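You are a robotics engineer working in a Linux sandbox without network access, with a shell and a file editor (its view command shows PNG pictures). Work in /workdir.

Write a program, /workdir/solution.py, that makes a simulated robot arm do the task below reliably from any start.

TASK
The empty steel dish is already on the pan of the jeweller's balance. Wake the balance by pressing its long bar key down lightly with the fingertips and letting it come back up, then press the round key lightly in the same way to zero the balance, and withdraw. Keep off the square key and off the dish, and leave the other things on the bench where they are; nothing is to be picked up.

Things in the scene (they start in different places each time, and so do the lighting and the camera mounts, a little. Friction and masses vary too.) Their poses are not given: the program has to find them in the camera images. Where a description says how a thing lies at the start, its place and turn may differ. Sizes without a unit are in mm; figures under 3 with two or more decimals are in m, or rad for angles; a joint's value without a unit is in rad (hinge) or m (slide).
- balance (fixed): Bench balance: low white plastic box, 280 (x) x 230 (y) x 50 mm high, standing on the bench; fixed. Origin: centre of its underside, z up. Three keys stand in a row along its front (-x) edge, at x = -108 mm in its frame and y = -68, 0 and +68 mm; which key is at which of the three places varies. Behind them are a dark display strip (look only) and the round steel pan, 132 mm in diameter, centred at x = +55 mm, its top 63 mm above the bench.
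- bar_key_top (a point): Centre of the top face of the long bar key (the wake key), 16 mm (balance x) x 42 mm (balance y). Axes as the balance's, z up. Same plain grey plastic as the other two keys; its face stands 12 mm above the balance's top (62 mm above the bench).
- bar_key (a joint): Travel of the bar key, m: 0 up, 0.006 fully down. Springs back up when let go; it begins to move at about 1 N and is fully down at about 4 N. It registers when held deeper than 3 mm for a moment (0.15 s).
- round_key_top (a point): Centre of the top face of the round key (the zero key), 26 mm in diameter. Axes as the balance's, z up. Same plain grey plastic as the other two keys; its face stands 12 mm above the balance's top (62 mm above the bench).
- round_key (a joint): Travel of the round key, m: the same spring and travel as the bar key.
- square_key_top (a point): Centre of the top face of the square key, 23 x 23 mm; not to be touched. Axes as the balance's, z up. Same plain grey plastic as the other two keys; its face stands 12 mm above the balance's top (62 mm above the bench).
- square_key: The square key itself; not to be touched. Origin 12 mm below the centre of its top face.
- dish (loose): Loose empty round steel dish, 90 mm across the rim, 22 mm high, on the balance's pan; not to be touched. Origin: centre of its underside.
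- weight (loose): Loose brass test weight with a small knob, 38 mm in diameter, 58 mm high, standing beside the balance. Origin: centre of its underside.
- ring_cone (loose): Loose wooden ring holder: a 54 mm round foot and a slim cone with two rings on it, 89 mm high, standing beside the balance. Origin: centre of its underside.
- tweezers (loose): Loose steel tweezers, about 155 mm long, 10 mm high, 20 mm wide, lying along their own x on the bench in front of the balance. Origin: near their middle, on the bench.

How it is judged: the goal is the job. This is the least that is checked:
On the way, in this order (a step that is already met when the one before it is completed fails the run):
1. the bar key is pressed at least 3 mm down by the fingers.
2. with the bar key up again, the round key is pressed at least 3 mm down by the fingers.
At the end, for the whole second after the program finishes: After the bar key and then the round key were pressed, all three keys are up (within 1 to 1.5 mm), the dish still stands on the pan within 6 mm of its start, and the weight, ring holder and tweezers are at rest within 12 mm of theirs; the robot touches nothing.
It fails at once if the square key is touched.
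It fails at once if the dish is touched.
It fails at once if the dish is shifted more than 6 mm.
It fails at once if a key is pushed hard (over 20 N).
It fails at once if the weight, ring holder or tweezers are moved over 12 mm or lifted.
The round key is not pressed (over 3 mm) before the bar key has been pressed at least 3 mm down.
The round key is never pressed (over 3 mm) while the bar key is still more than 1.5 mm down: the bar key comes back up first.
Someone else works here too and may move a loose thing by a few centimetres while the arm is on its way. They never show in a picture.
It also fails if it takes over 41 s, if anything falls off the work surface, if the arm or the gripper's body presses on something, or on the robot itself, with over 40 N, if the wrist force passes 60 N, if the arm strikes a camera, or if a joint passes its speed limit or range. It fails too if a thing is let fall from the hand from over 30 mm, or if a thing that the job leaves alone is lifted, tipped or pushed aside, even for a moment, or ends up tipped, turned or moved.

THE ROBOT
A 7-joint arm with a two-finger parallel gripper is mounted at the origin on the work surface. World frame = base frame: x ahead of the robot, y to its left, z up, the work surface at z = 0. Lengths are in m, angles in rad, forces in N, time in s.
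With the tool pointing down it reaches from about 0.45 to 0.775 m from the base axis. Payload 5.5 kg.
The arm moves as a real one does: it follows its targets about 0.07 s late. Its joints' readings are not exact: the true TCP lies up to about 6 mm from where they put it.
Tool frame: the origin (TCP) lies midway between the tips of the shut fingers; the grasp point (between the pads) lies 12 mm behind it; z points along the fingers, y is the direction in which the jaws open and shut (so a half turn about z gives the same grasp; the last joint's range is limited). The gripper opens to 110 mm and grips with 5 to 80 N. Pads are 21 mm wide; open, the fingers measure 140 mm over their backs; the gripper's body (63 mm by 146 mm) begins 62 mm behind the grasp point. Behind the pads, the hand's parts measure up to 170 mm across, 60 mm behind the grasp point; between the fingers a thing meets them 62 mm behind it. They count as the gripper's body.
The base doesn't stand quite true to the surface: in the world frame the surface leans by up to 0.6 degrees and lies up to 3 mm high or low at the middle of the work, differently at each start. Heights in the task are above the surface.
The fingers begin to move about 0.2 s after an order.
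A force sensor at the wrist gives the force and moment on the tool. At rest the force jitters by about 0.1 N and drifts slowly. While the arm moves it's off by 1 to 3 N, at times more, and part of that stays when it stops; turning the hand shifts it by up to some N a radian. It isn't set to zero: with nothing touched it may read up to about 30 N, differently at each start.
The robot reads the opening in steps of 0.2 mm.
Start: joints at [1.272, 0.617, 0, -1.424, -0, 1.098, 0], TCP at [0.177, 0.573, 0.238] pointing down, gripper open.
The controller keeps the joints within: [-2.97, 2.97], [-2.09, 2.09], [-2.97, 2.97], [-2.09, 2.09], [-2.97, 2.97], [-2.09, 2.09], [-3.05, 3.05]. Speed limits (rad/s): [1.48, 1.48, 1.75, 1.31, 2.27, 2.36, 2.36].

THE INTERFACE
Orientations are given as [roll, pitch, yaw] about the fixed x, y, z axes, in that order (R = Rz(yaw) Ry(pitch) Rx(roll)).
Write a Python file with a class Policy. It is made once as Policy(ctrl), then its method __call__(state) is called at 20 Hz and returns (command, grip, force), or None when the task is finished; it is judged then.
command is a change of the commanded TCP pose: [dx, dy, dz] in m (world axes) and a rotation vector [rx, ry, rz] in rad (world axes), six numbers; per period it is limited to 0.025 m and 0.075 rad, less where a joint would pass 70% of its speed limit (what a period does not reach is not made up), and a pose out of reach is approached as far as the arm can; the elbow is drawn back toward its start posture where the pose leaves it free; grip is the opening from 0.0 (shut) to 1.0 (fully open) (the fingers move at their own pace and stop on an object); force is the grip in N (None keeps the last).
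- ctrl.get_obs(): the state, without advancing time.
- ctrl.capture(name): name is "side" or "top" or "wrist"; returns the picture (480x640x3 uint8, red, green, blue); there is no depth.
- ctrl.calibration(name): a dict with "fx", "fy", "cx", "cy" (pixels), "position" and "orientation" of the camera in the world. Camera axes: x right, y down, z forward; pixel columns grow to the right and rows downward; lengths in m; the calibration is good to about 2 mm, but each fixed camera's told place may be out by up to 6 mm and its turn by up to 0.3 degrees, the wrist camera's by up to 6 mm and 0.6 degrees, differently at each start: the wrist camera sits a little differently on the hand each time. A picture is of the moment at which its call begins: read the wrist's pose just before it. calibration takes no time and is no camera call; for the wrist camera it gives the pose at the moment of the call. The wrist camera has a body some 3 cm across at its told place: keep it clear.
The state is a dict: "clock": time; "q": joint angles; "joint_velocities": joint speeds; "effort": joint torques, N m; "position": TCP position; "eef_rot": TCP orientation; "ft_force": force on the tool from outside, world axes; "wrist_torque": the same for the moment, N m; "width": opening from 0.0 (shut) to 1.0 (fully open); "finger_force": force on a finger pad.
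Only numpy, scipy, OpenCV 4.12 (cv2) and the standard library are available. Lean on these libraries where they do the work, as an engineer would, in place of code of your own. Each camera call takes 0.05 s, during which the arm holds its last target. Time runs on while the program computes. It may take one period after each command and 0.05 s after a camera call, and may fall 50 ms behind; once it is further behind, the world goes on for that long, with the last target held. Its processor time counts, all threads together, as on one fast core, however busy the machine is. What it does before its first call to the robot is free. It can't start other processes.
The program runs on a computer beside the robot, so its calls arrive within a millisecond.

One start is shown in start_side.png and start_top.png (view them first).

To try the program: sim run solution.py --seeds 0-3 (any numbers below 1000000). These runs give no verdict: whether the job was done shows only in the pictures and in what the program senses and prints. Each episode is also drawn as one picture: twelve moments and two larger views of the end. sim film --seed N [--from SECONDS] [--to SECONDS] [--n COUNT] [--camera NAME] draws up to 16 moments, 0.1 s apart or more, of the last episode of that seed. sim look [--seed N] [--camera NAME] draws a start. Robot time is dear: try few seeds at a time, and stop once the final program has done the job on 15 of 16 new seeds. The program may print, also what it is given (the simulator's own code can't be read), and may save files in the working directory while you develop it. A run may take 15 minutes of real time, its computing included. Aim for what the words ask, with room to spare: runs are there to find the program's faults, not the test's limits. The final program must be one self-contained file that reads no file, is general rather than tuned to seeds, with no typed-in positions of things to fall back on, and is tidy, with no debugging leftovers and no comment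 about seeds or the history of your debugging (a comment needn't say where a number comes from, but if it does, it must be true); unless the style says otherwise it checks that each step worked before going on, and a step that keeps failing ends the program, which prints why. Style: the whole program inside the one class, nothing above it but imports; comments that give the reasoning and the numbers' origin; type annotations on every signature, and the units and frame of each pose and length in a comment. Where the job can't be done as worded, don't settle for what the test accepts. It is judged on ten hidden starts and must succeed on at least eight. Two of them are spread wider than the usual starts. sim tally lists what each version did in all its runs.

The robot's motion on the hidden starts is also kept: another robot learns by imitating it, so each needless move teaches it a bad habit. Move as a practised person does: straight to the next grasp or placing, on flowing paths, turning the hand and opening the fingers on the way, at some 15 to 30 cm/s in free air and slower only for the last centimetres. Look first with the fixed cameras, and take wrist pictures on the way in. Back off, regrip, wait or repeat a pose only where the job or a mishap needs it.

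View /workdir/start_side.png

View /workdir/start_top.png

```bash
cd /workdir; ls -la; sim --help; sim run --help; sim look --help; sim film --help; python3 -c "import numpy, scipy, cv2, sys; print(sys.version, numpy.__version__, scipy.__version__, cv2.__version__)"; nproc
```

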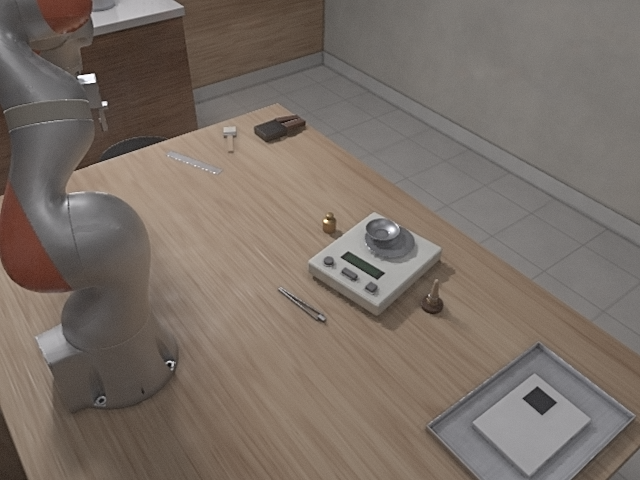

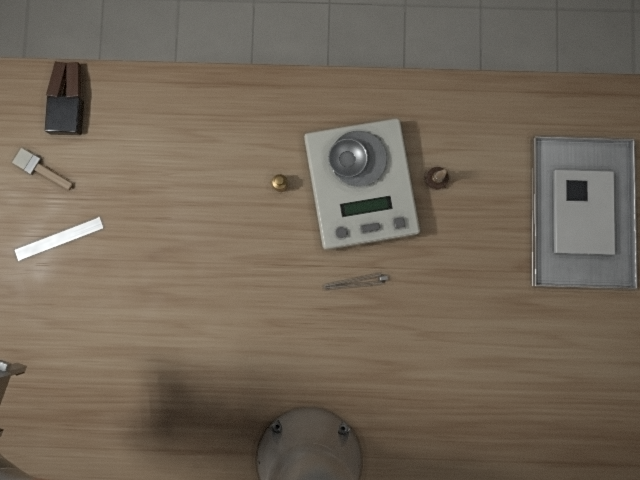

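```text
total 744
drwxr-xr-x  3 agent agent   4096 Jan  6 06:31 .
drwxr-xr-x 23 root  root    4096 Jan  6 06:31 ..
drwxr-xr-x  2 agent agent   4096 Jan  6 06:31 pics
-rw-r--r--  1 agent agent 400031 Jan  1  1970 start_side.png
-rw-r--r--  1 agent agent 346075 Jan  1  1970 start_top.png
usage: sim [-h] {run,look,film,tally} ...

positional arguments:
  {run,look,film,tally}

options:
  -h, --help            show this help message and exit
usage: sim run [-h] [--seeds SEEDS] [--film] program

positional arguments:
  program

options:
  -h, --help     show this help message and exit
  --seeds SEEDS
  --film
usage: sim look [-h] [--seed SEED] [--camera CAMERA]

options:
  -h, --help       show this help message and exit
  --seed SEED
  --camera CAMERA
usage: sim film [-h] [--seed SEED] [--from START] [--to STOP] [--n N]
                [--camera CAMERA]

options:
  -h, --help       show this help message and exit
  --seed SEED
  --from START
  --to STOP
  --n N
  --camera CAMERA
3.13.15 (main, Aug  5 2026, 12:25:43) [GCC 15.3.0] 2.3.5 1.16.1 4.12.0
4
```

```bash
cd /workdir; mkdir -p data; cat > probe.py <<'E'
import numpy as np, cv2, pickle, os, time
class Policy:
    def __init__(s, ctrl):
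        s.c=ctrl
    def __call__(s, st):
        d={'st':st}
        for n in ('top','side','wrist'):
            d[n]=(s.c.calibration(n), s.c.capture(n))
            print(n,d[n][0])
        print(st)
        k=len(os.listdir('/workdir/data'))
        pickle.dump(d,open(f'/workdir/data/s{k}.pkl','wb'))
        return None
E
sim run probe.py --seeds 0-1; ls data pics; sim look --seed 2 --camera top; sim tally
```

```text
seed 0: ran (1.45 s)
  peaks (forces smoothed over 0.04 s; joint_speed as a share of its limit): {'wrist_N': 0.02, 'joint_speed': 0.0}
  printed:
    top {'fx': 527.8948897375412, 'fy': 527.8948897375412, 'cx': 316.518923720884, 'cy': 237.43982649099547, 'position': array([ 0.39988306, -0.01516589,  1.2533246 ]), 'orientation': array([-3.04465351,  0.00366288, -1.57814164])}
    side {'fx': 569.1558083838714, 'fy': 569.1558083838714, 'cx': 318.1160872592221, 'cy': 246.806350688782, 'position': array([-0.13282027, -0.88291726,  1.00410388]), 'orientation': array([-2.28215137, -0.00253007, -0.63688367])}
    wrist {'fx': 413.33552888014765, 'fy': 413.33552888014765, 'cx': 322.80496893610615, 'cy': 236.34980167916936, 'position': array([0.20235612, 0.65447798, 0.3746575 ]), 'orientation': array([ 2.81053196e+00,  2.91649005e-06, -3.01126085e-01])}
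    {'clock': 0.0, 'q': array([ 1.27197682e+00,  6.17287211e-01,  4.43700815e-05, -1.42439070e+00,
           -4.96242878e-08,  1.09823955e+00,  4.37820855e-05]), 'joint_velocities': array([-0.00221517, -0.00083962, -0.00194678, -0.00048451,  0.00098742,
            0.00226718,  0.00025682]), 'effort': array([-1.23244894e-01, -6.03200834e+01, -5.38184061e-01,  2.47471780e+01,
           -6.39427887e-01, -1.06914207e-02,  5.88297075e-03]), 'position': array([0.17662601, 0.5734649 , 0.23752126]), 'eef_rot': array([ 3.14156694e+00,  1.67518470e-03, -1.86962345e+00]), 'ft_force': array([  8.31906603,  16.01818864, -26.83231142]), 'wrist_torque': array([ 0.67550589, -0.06645833,  0.16730134]), 'finger_force': 0.0, 'width': 1.0000361990950226}
seed 1: ran (1.45 s)
  peaks (forces smoothed over 0.04 s; joint_speed as a share of its limit): {'wrist_N': 0.03, 'joint_speed': 0.0}
  printed:
    top {'fx': 527.8948897375412, 'fy': 527.8948897375412, 'cx': 316.518923720884, 'cy': 237.43982649099547, 'position': array([0.39269898, 0.00308027, 1.2726189 ]), 'orientation': array([-3.04364337e+00,  2.31234855e-03, -1.59090992e+00])}
    side {'fx': 569.1558083838714, 'fy': 569.1558083838714, 'cx': 318.1160872592221, 'cy': 246.806350688782, 'position': array([-0.12494985, -0.86242547,  1.02624755]), 'orientation': array([-2.3019812 ,  0.02672172, -0.66134698])}
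    wrist {'fx': 413.33552888014765, 'fy': 413.33552888014765, 'cx': 322.80496893610615, 'cy': 236.34980167916936, 'position': array([0.20235349, 0.6544793 , 0.37465925]), 'orientation': array([ 2.81053240e+00,  3.08310909e-06, -3.01125876e-01])}
    {'clock': 0.0, 'q': array([ 1.27200496e+00,  6.17312924e-01,  5.47003462e-06, -1.42441856e+00,
            7.77188175e-06,  1.09831355e+00, -1.16619564e-05]), 'joint_velocities': array([-1.93173769e-03, -6.27143834e-05,  2.02306713e-03,  1.57658434e-03,
            1.48681276e-03,  1.44330973e-03,  5.88114865e-04]), 'effort': array([-4.83886711e-01, -6.00303543e+01, -7.05250263e-01,  2.48828153e+01,
           -6.54372349e-01, -3.55638260e-02,  5.78355256e-03]), 'position': array([0.17661789, 0.5734286 , 0.23749586]), 'eef_rot': array([ 3.14158258e+00,  1.54761650e-03, -1.86957511e+00]), 'ft_force': array([  2.39336995, -15.24997018,  -6.91851757]), 'wrist_torque': array([ 0.02079975, -0.08590746,  0.17527645]), 'finger_force': 0.0, 'width': 1.0000361990950226}
2 run
data:
s0.pkl
s1.pkl

pics:
picture: /workdir/pics/look_1.png
version 1, probe.py: 2 runs, on seeds 0-1; peak wrist force 0 N, highest fall 0 mm, largest shift of a thing to be left alone 0 mm
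The program as it stands hasn't run.
```

```bash
cd /workdir; for s in 3 4 5 6 7 8 9 10 11 12 13; do sim look --seed $s --camera top; done; ls pics; python3 -c "
import cv2,glob,numpy as np
f=sorted(glob.glob('pics/look_*.png'),key=lambda s:int(s.split('_')[1][:-4]))
im=[cv2.imread(x) for x in f];print([i.shape for i in im])
cv2.imwrite('m.png',np.vstack([np.hstack(im[i:i+3]) for i in range(0,12,3)]))
"
```

View /workdir/m.png

```text
picture: /workdir/pics/look_2.png
picture: /workdir/pics/look_3.png
picture: /workdir/pics/look_4.png
picture: /workdir/pics/look_5.png
picture: /workdir/pics/look_6.png
picture: /workdir/pics/look_7.png
picture: /workdir/pics/look_8.png
picture: /workdir/pics/look_9.png
picture: /workdir/pics/look_10.png
picture: /workdir/pics/look_11.png
picture: /workdir/pics/look_12.png
look_1.png
look_10.png
look_11.png
look_12.png
look_2.png
look_3.png
look_4.png
look_5.png
look_6.png
look_7.png
look_8.png
look_9.png
[(480, 640, 3), (480, 640, 3), (480, 640, 3), (480, 640, 3), (480, 640, 3), (480, 640, 3), (480, 640, 3), (480, 640, 3), (480, 640, 3), (480, 640, 3), (480, 640, 3), (480, 640, 3)]
```

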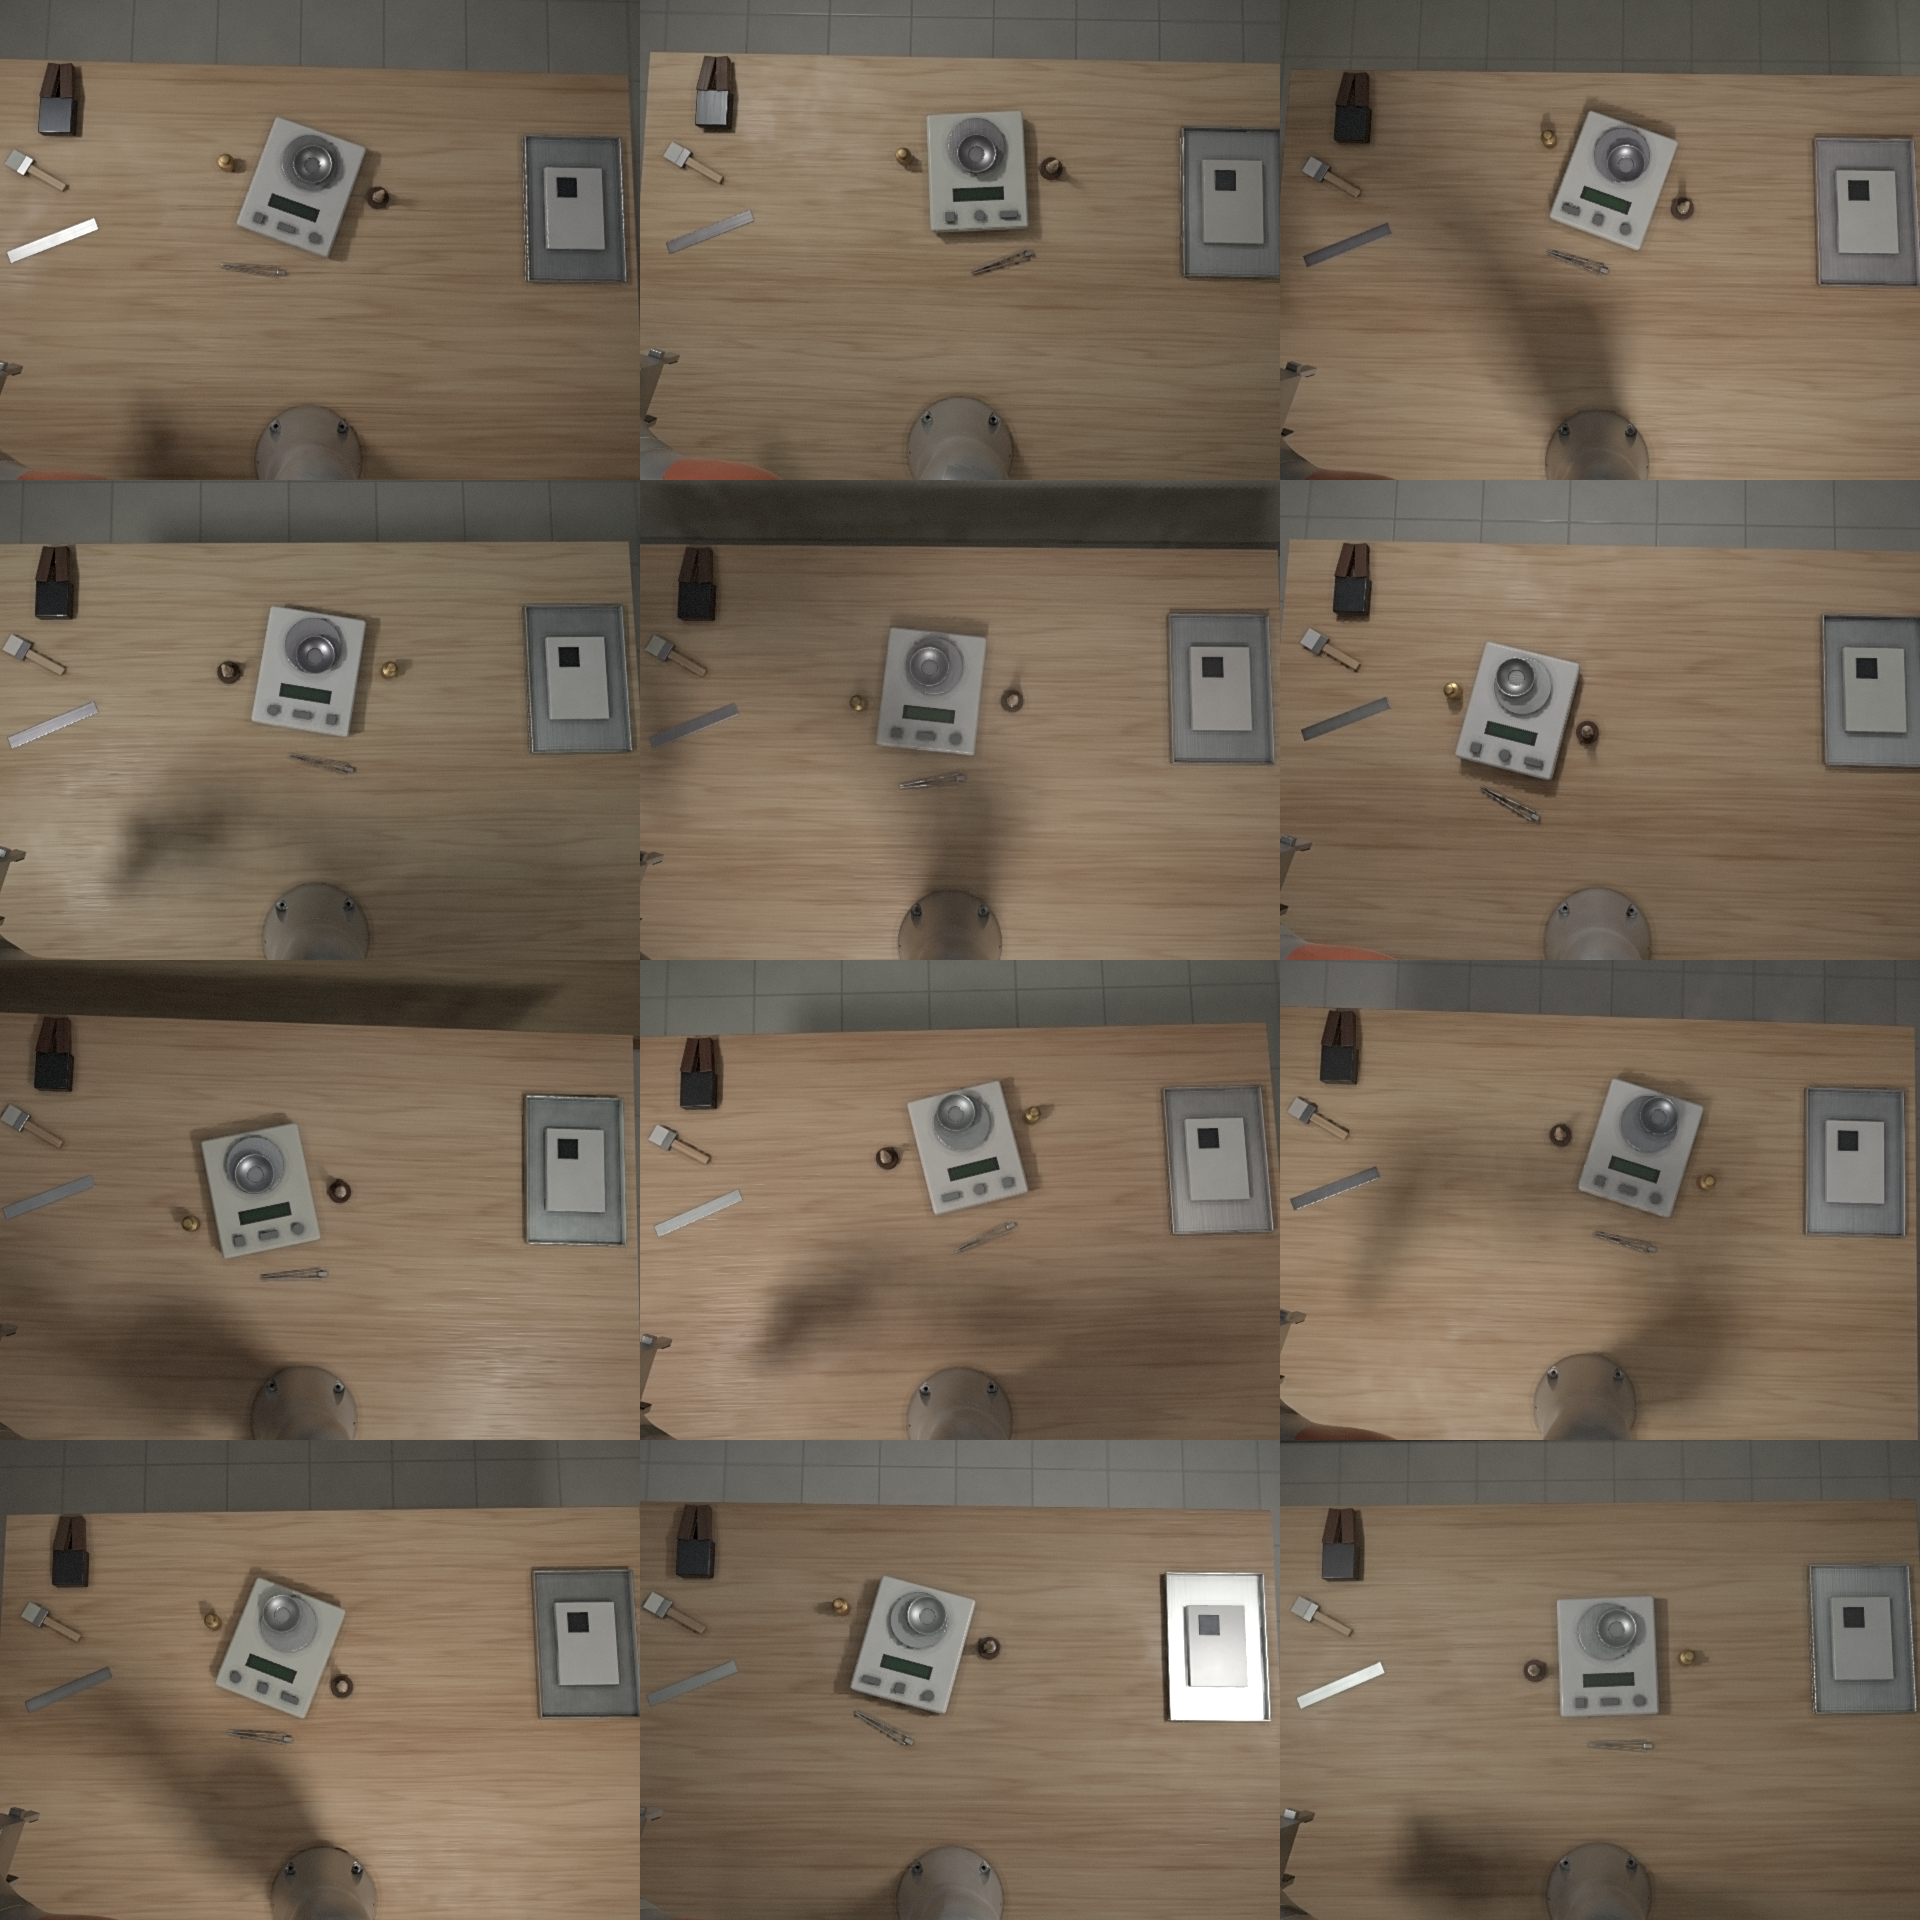

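```bash
cd /workdir; python3 -c "
import cv2,pickle,numpy as np
r=[]
for k in (0,1):
    d=pickle.load(open(f'data/s{k}.pkl','rb'))
    r.append(np.hstack([d['wrist'][1],cv2.resize(d['top'][1][90:270,220:460],(640,480),interpolation=cv2.INTER_CUBIC)])[...,::-1])
cv2.imwrite('m.png',np.vstack(r))
"
```

View /workdir/m.png

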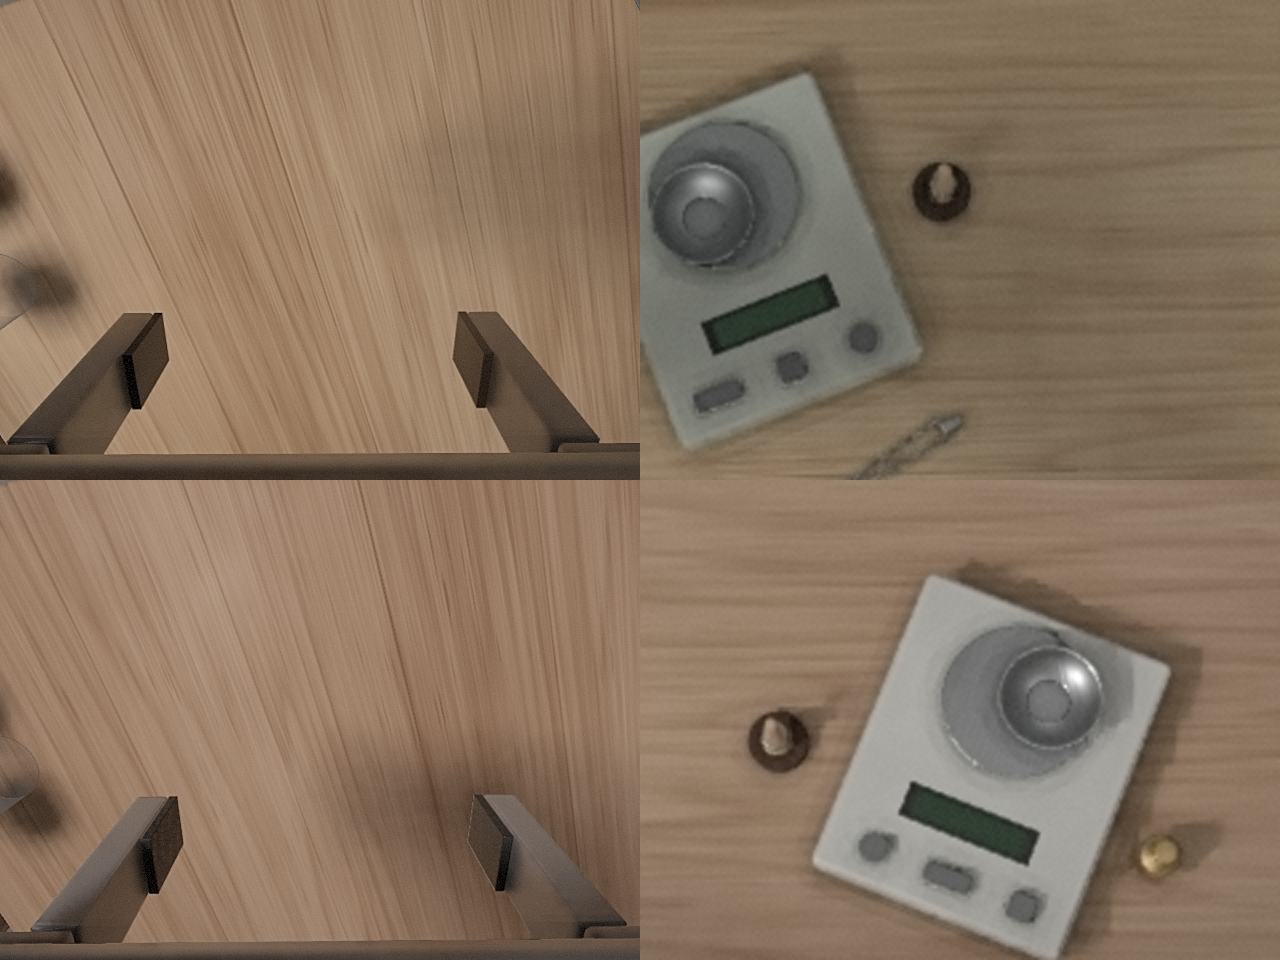

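```bash
cd /workdir; mkdir -p top wr; for i in $(seq 1 12); do mv pics/look_$i.png top/t$((i+1)).png; done
for s in $(seq 0 23); do f=$(sim look --seed $s --camera wrist | awk '{print $2}'); mv $f wr/w$s.png; done
for s in $(seq 14 45); do f=$(sim look --seed $s --camera top | awk '{print $2}'); mv $f top/t$s.png; done
python3 -c "
import cv2,glob,numpy as np
im=[cv2.imread(f'wr/w{i}.png') for i in range(24)]
im=[cv2.resize(np.hstack([i[280:440,80:220],i[280:440,420:560]]),None,fx=1.6,fy=1.6,interpolation=cv2.INTER_CUBIC) for i in im]
cv2.imwrite('m.png',np.vstack([np.hstack(im[i:i+4]) for i in range(0,24,4)]))
"; sim tally
```

View /workdir/m.png

```text
version 1, probe.py: 2 runs, on seeds 0-1; peak wrist force 0 N, highest fall 0 mm, largest shift of a thing to be left alone 0 mm
The program as it stands hasn't run.
```

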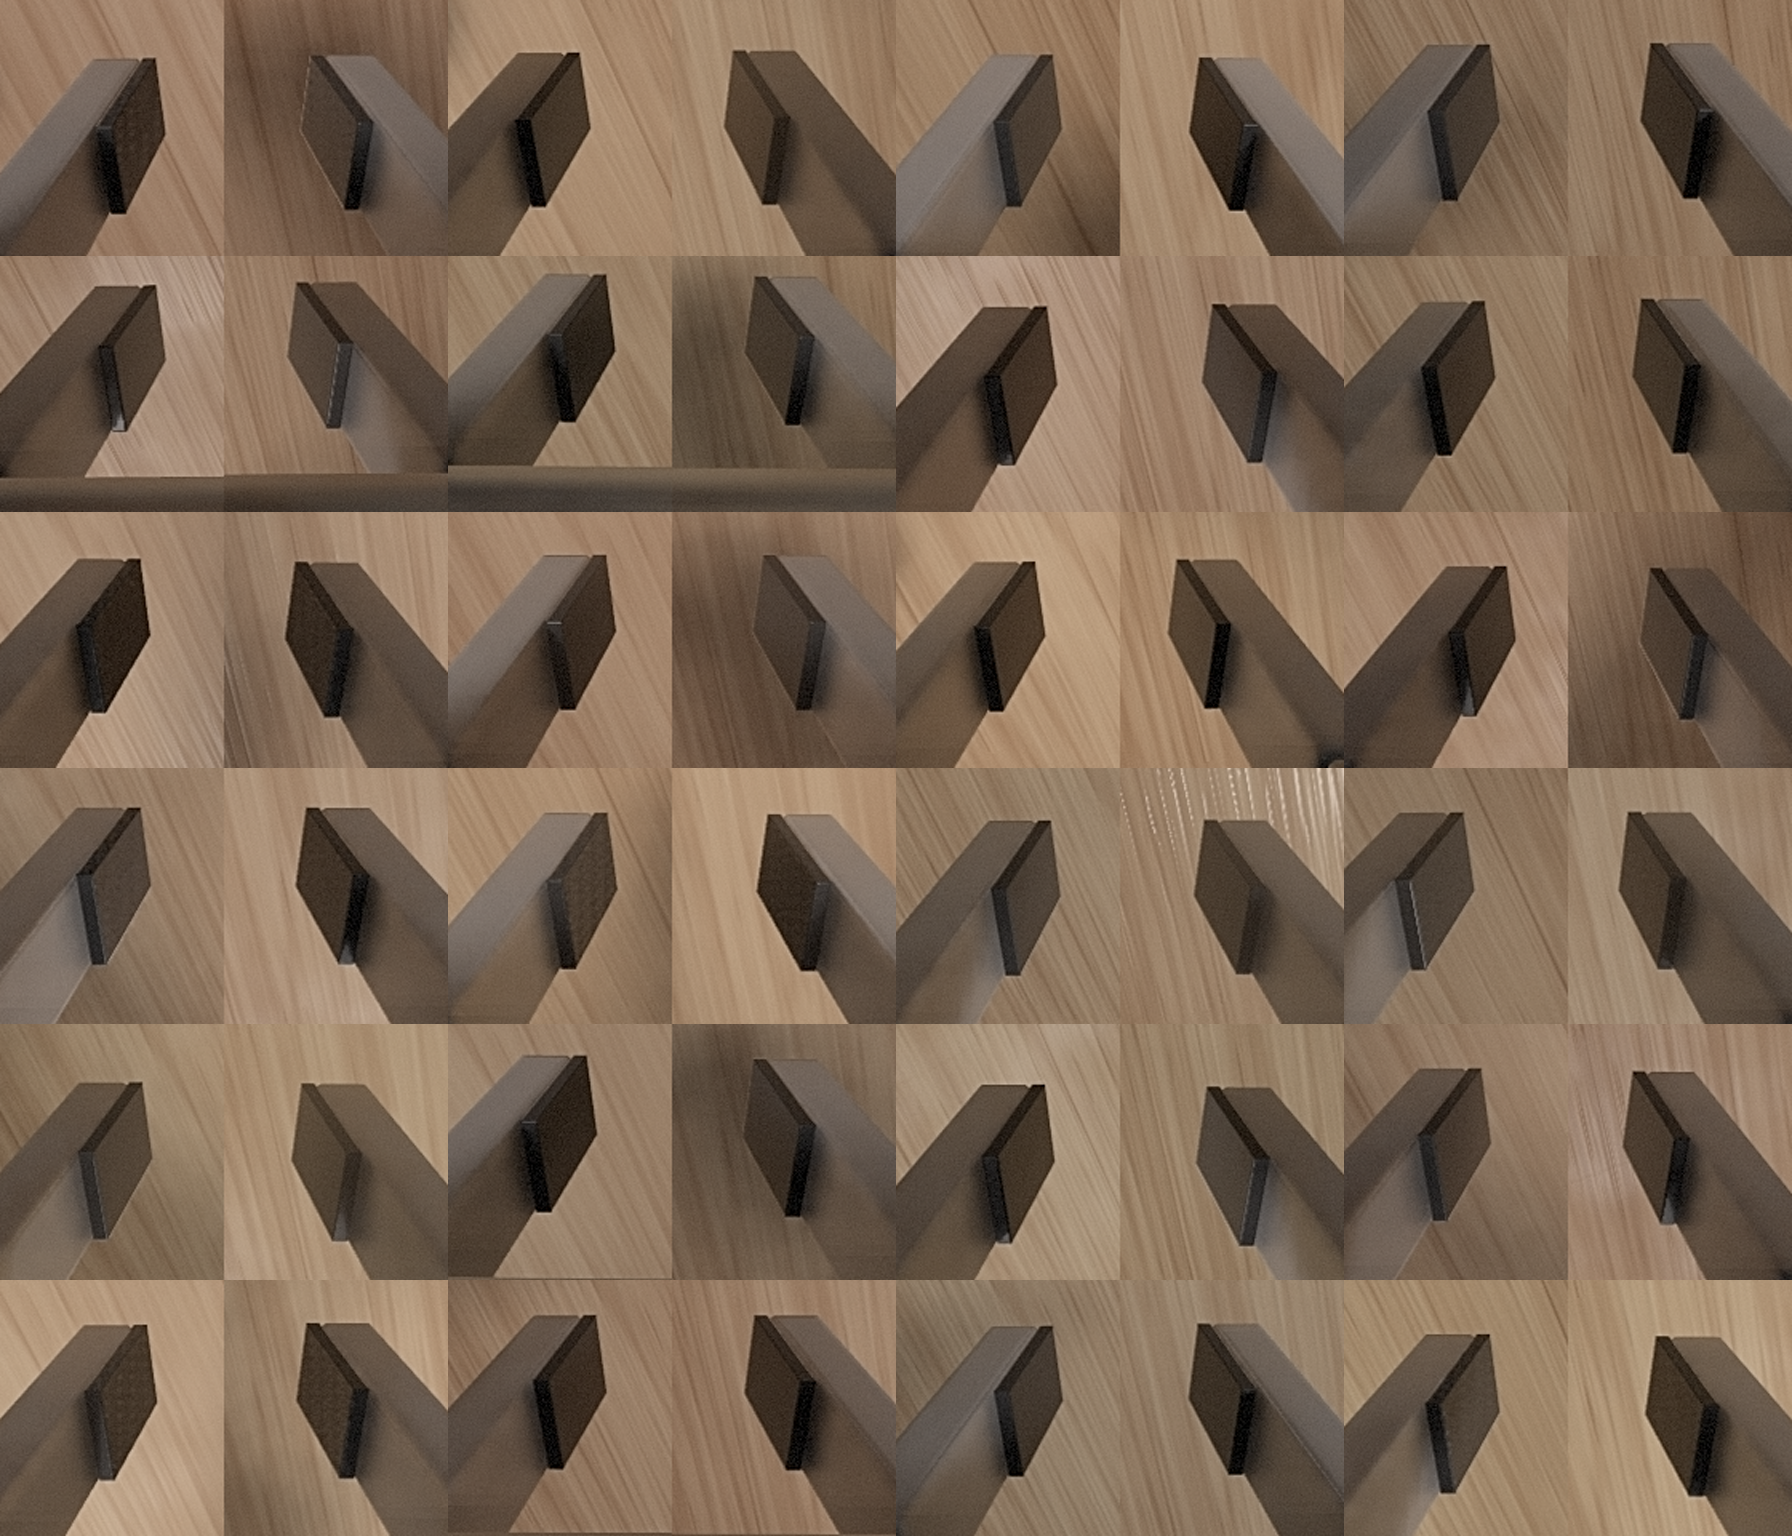

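```bash
cd /workdir; cat > pad.py <<'E'
import cv2,pickle,numpy as np,time
from scipy.spatial.transform import Rotation as Ro
from scipy.ndimage import map_coordinates
from scipy.optimize import minimize
d=pickle.load(open('data/s0.pkl','rb'));c=d['wrist'][0];st=d['st']
Rt=Ro.from_euler('xyz',st['eef_rot']).as_matrix();Rc=Ro.from_euler('xyz',c['orientation']).as_matrix()
R=Rt.T@Rc;p=Rt.T@(c['position']-st['position']);print(p,R)
def proj(P,dp):
    q=(P-p-dp)@R;return q[...,:2]/q[...,2:]*c['fx']+[c['cx'],c['cy']]
def model(w=.0105,L=.026,t=.0115,z0=0):
    S=[]
    for s in (1,-1):
        y=.055*s
        pts=[(-w,y+t*s,z0),(-w,y,z0),(w,y,z0),(w,y,-L),(-w,y,-L)]
        S+=[(pts[i],pts[i+1]) for i in range(3)]
    return np.array(S)
S=model();u=np.linspace(.1,.9,12)[:,None,None];P=S[:,0]*(1-u)+S[:,1]*u
out=[];D=[]
for i in range(24):
    im=cv2.imread(f'wr/w{i}.png');g=cv2.GaussianBlur(np.log(im[...,2]+10.).astype('f4'),(0,0),1)
    gx,gy=cv2.Sobel(g,5,1,0)/8,cv2.Sobel(g,5,0,1)/8
    e=proj(S[:,1],0)-proj(S[:,0],0);n=np.c_[-e[:,1],e[:,0]];n/=np.linalg.norm(n,axis=1)[:,None]
    def sc(dp):
        uv=proj(P,dp.reshape(-1,1,1,3));co=[uv[...,1],uv[...,0]]
        v=map_coordinates(gx,co,order=1)*n[:,0]+map_coordinates(gy,co,order=1)*n[:,1]
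        return np.sqrt(np.abs(v.mean(1))).mean(1)
    a=np.arange(-9,9.1,.6)*1e-3;G=np.stack(np.meshgrid(a,a,a),-1).reshape(-1,3)
    s=sc(G);dp=G[s.argmax()];r=minimize(lambda x:-sc(x*1e-3)[0],dp*1e3,method='Nelder-Mead');dp=r.x*1e-3
    print(i,(dp*1e3).round(1),-r.fun);D.append(dp)
    big=cv2.resize(im,None,fx=3,fy=3,interpolation=cv2.INTER_CUBIC)
    for q in proj(P,dp).reshape(-1,2):cv2.circle(big,tuple(np.round(q*3+1).astype(int)),1,(0,255,0),-1)
    out.append(np.hstack([big[870:1290,330:600],big[870:1290,1320:1590]]))
print(np.mean(D,0),np.std(D,0))
cv2.imwrite('m.png',np.vstack([np.hstack(out[i:i+3]) for i in range(0,9,3)]))
E
python3 pad.py
```

View /workdir/m.png

```text
[-0.08524741 -0.00073651 -0.13703163] [[ 2.34709131e-03  9.45191463e-01  3.26508175e-01]
 [-9.99997246e-01  2.22192543e-03  7.56305409e-04]
 [-1.06234005e-05 -3.26509051e-01  9.45194075e-01]]
0 [-2.3  1.8  2.7] 0.3590801395107253
1 [-1.8 -4.3  1.1] 0.4760670362426925
2 [-4.   0.5 -0.4] 0.3966889194967156
3 [ 1.1 -0.   2.6] 0.4200232169231171
4 [ 1.3 -0.  -4.3] 0.4298983040478295
5 [ 4.7  1.2 -2.6] 0.40730527187791116
6 [0.5 1.6 4.4] 0.48840333938773245
7 [ 0.4 -1.7  1.6] 0.44074782177082866
8 [-0.8 -2.4  1.3] 0.4906772654982133
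9 [0.9 2.3 1.6] 0.3675748475796658
10 [-3.1 -4.1 -2.7] 0.4707793038821955
11 [-4.1  1.6 -1.4] 0.4024953836791931
12 [ 2.7 -0.9  3.8] 0.4633659022971875
13 [0.5 2.8 2.4] 0.4559468157685002
14 [-2.   1.   1.2] 0.43669176007717697
15 [ 1.6 -5.8  3.9] 0.4315640726169008
16 [-2.5 -1.3  3.3] 0.40155312728519704
17 [ 4.4 -1.2  3.4] 0.364311566974901
18 [-2.5  0.5  4.3] 0.4502341672620722
19 [-0.8 -3.5  0.2] 0.3862744964264641
20 [ 0.8 -0.   2.2] 0.5052008377638622
21 [ 2.5 -0.   1.3] 0.4885174845438421
22 [-1.8  0.6 -1.9] 0.46636527244256804
23 [-0.5 -0.   5.2] 0.4179963484663089
[-0.00019058 -0.00045852  0.00139123] [0.00236267 0.0021708  0.0024623 ]
```

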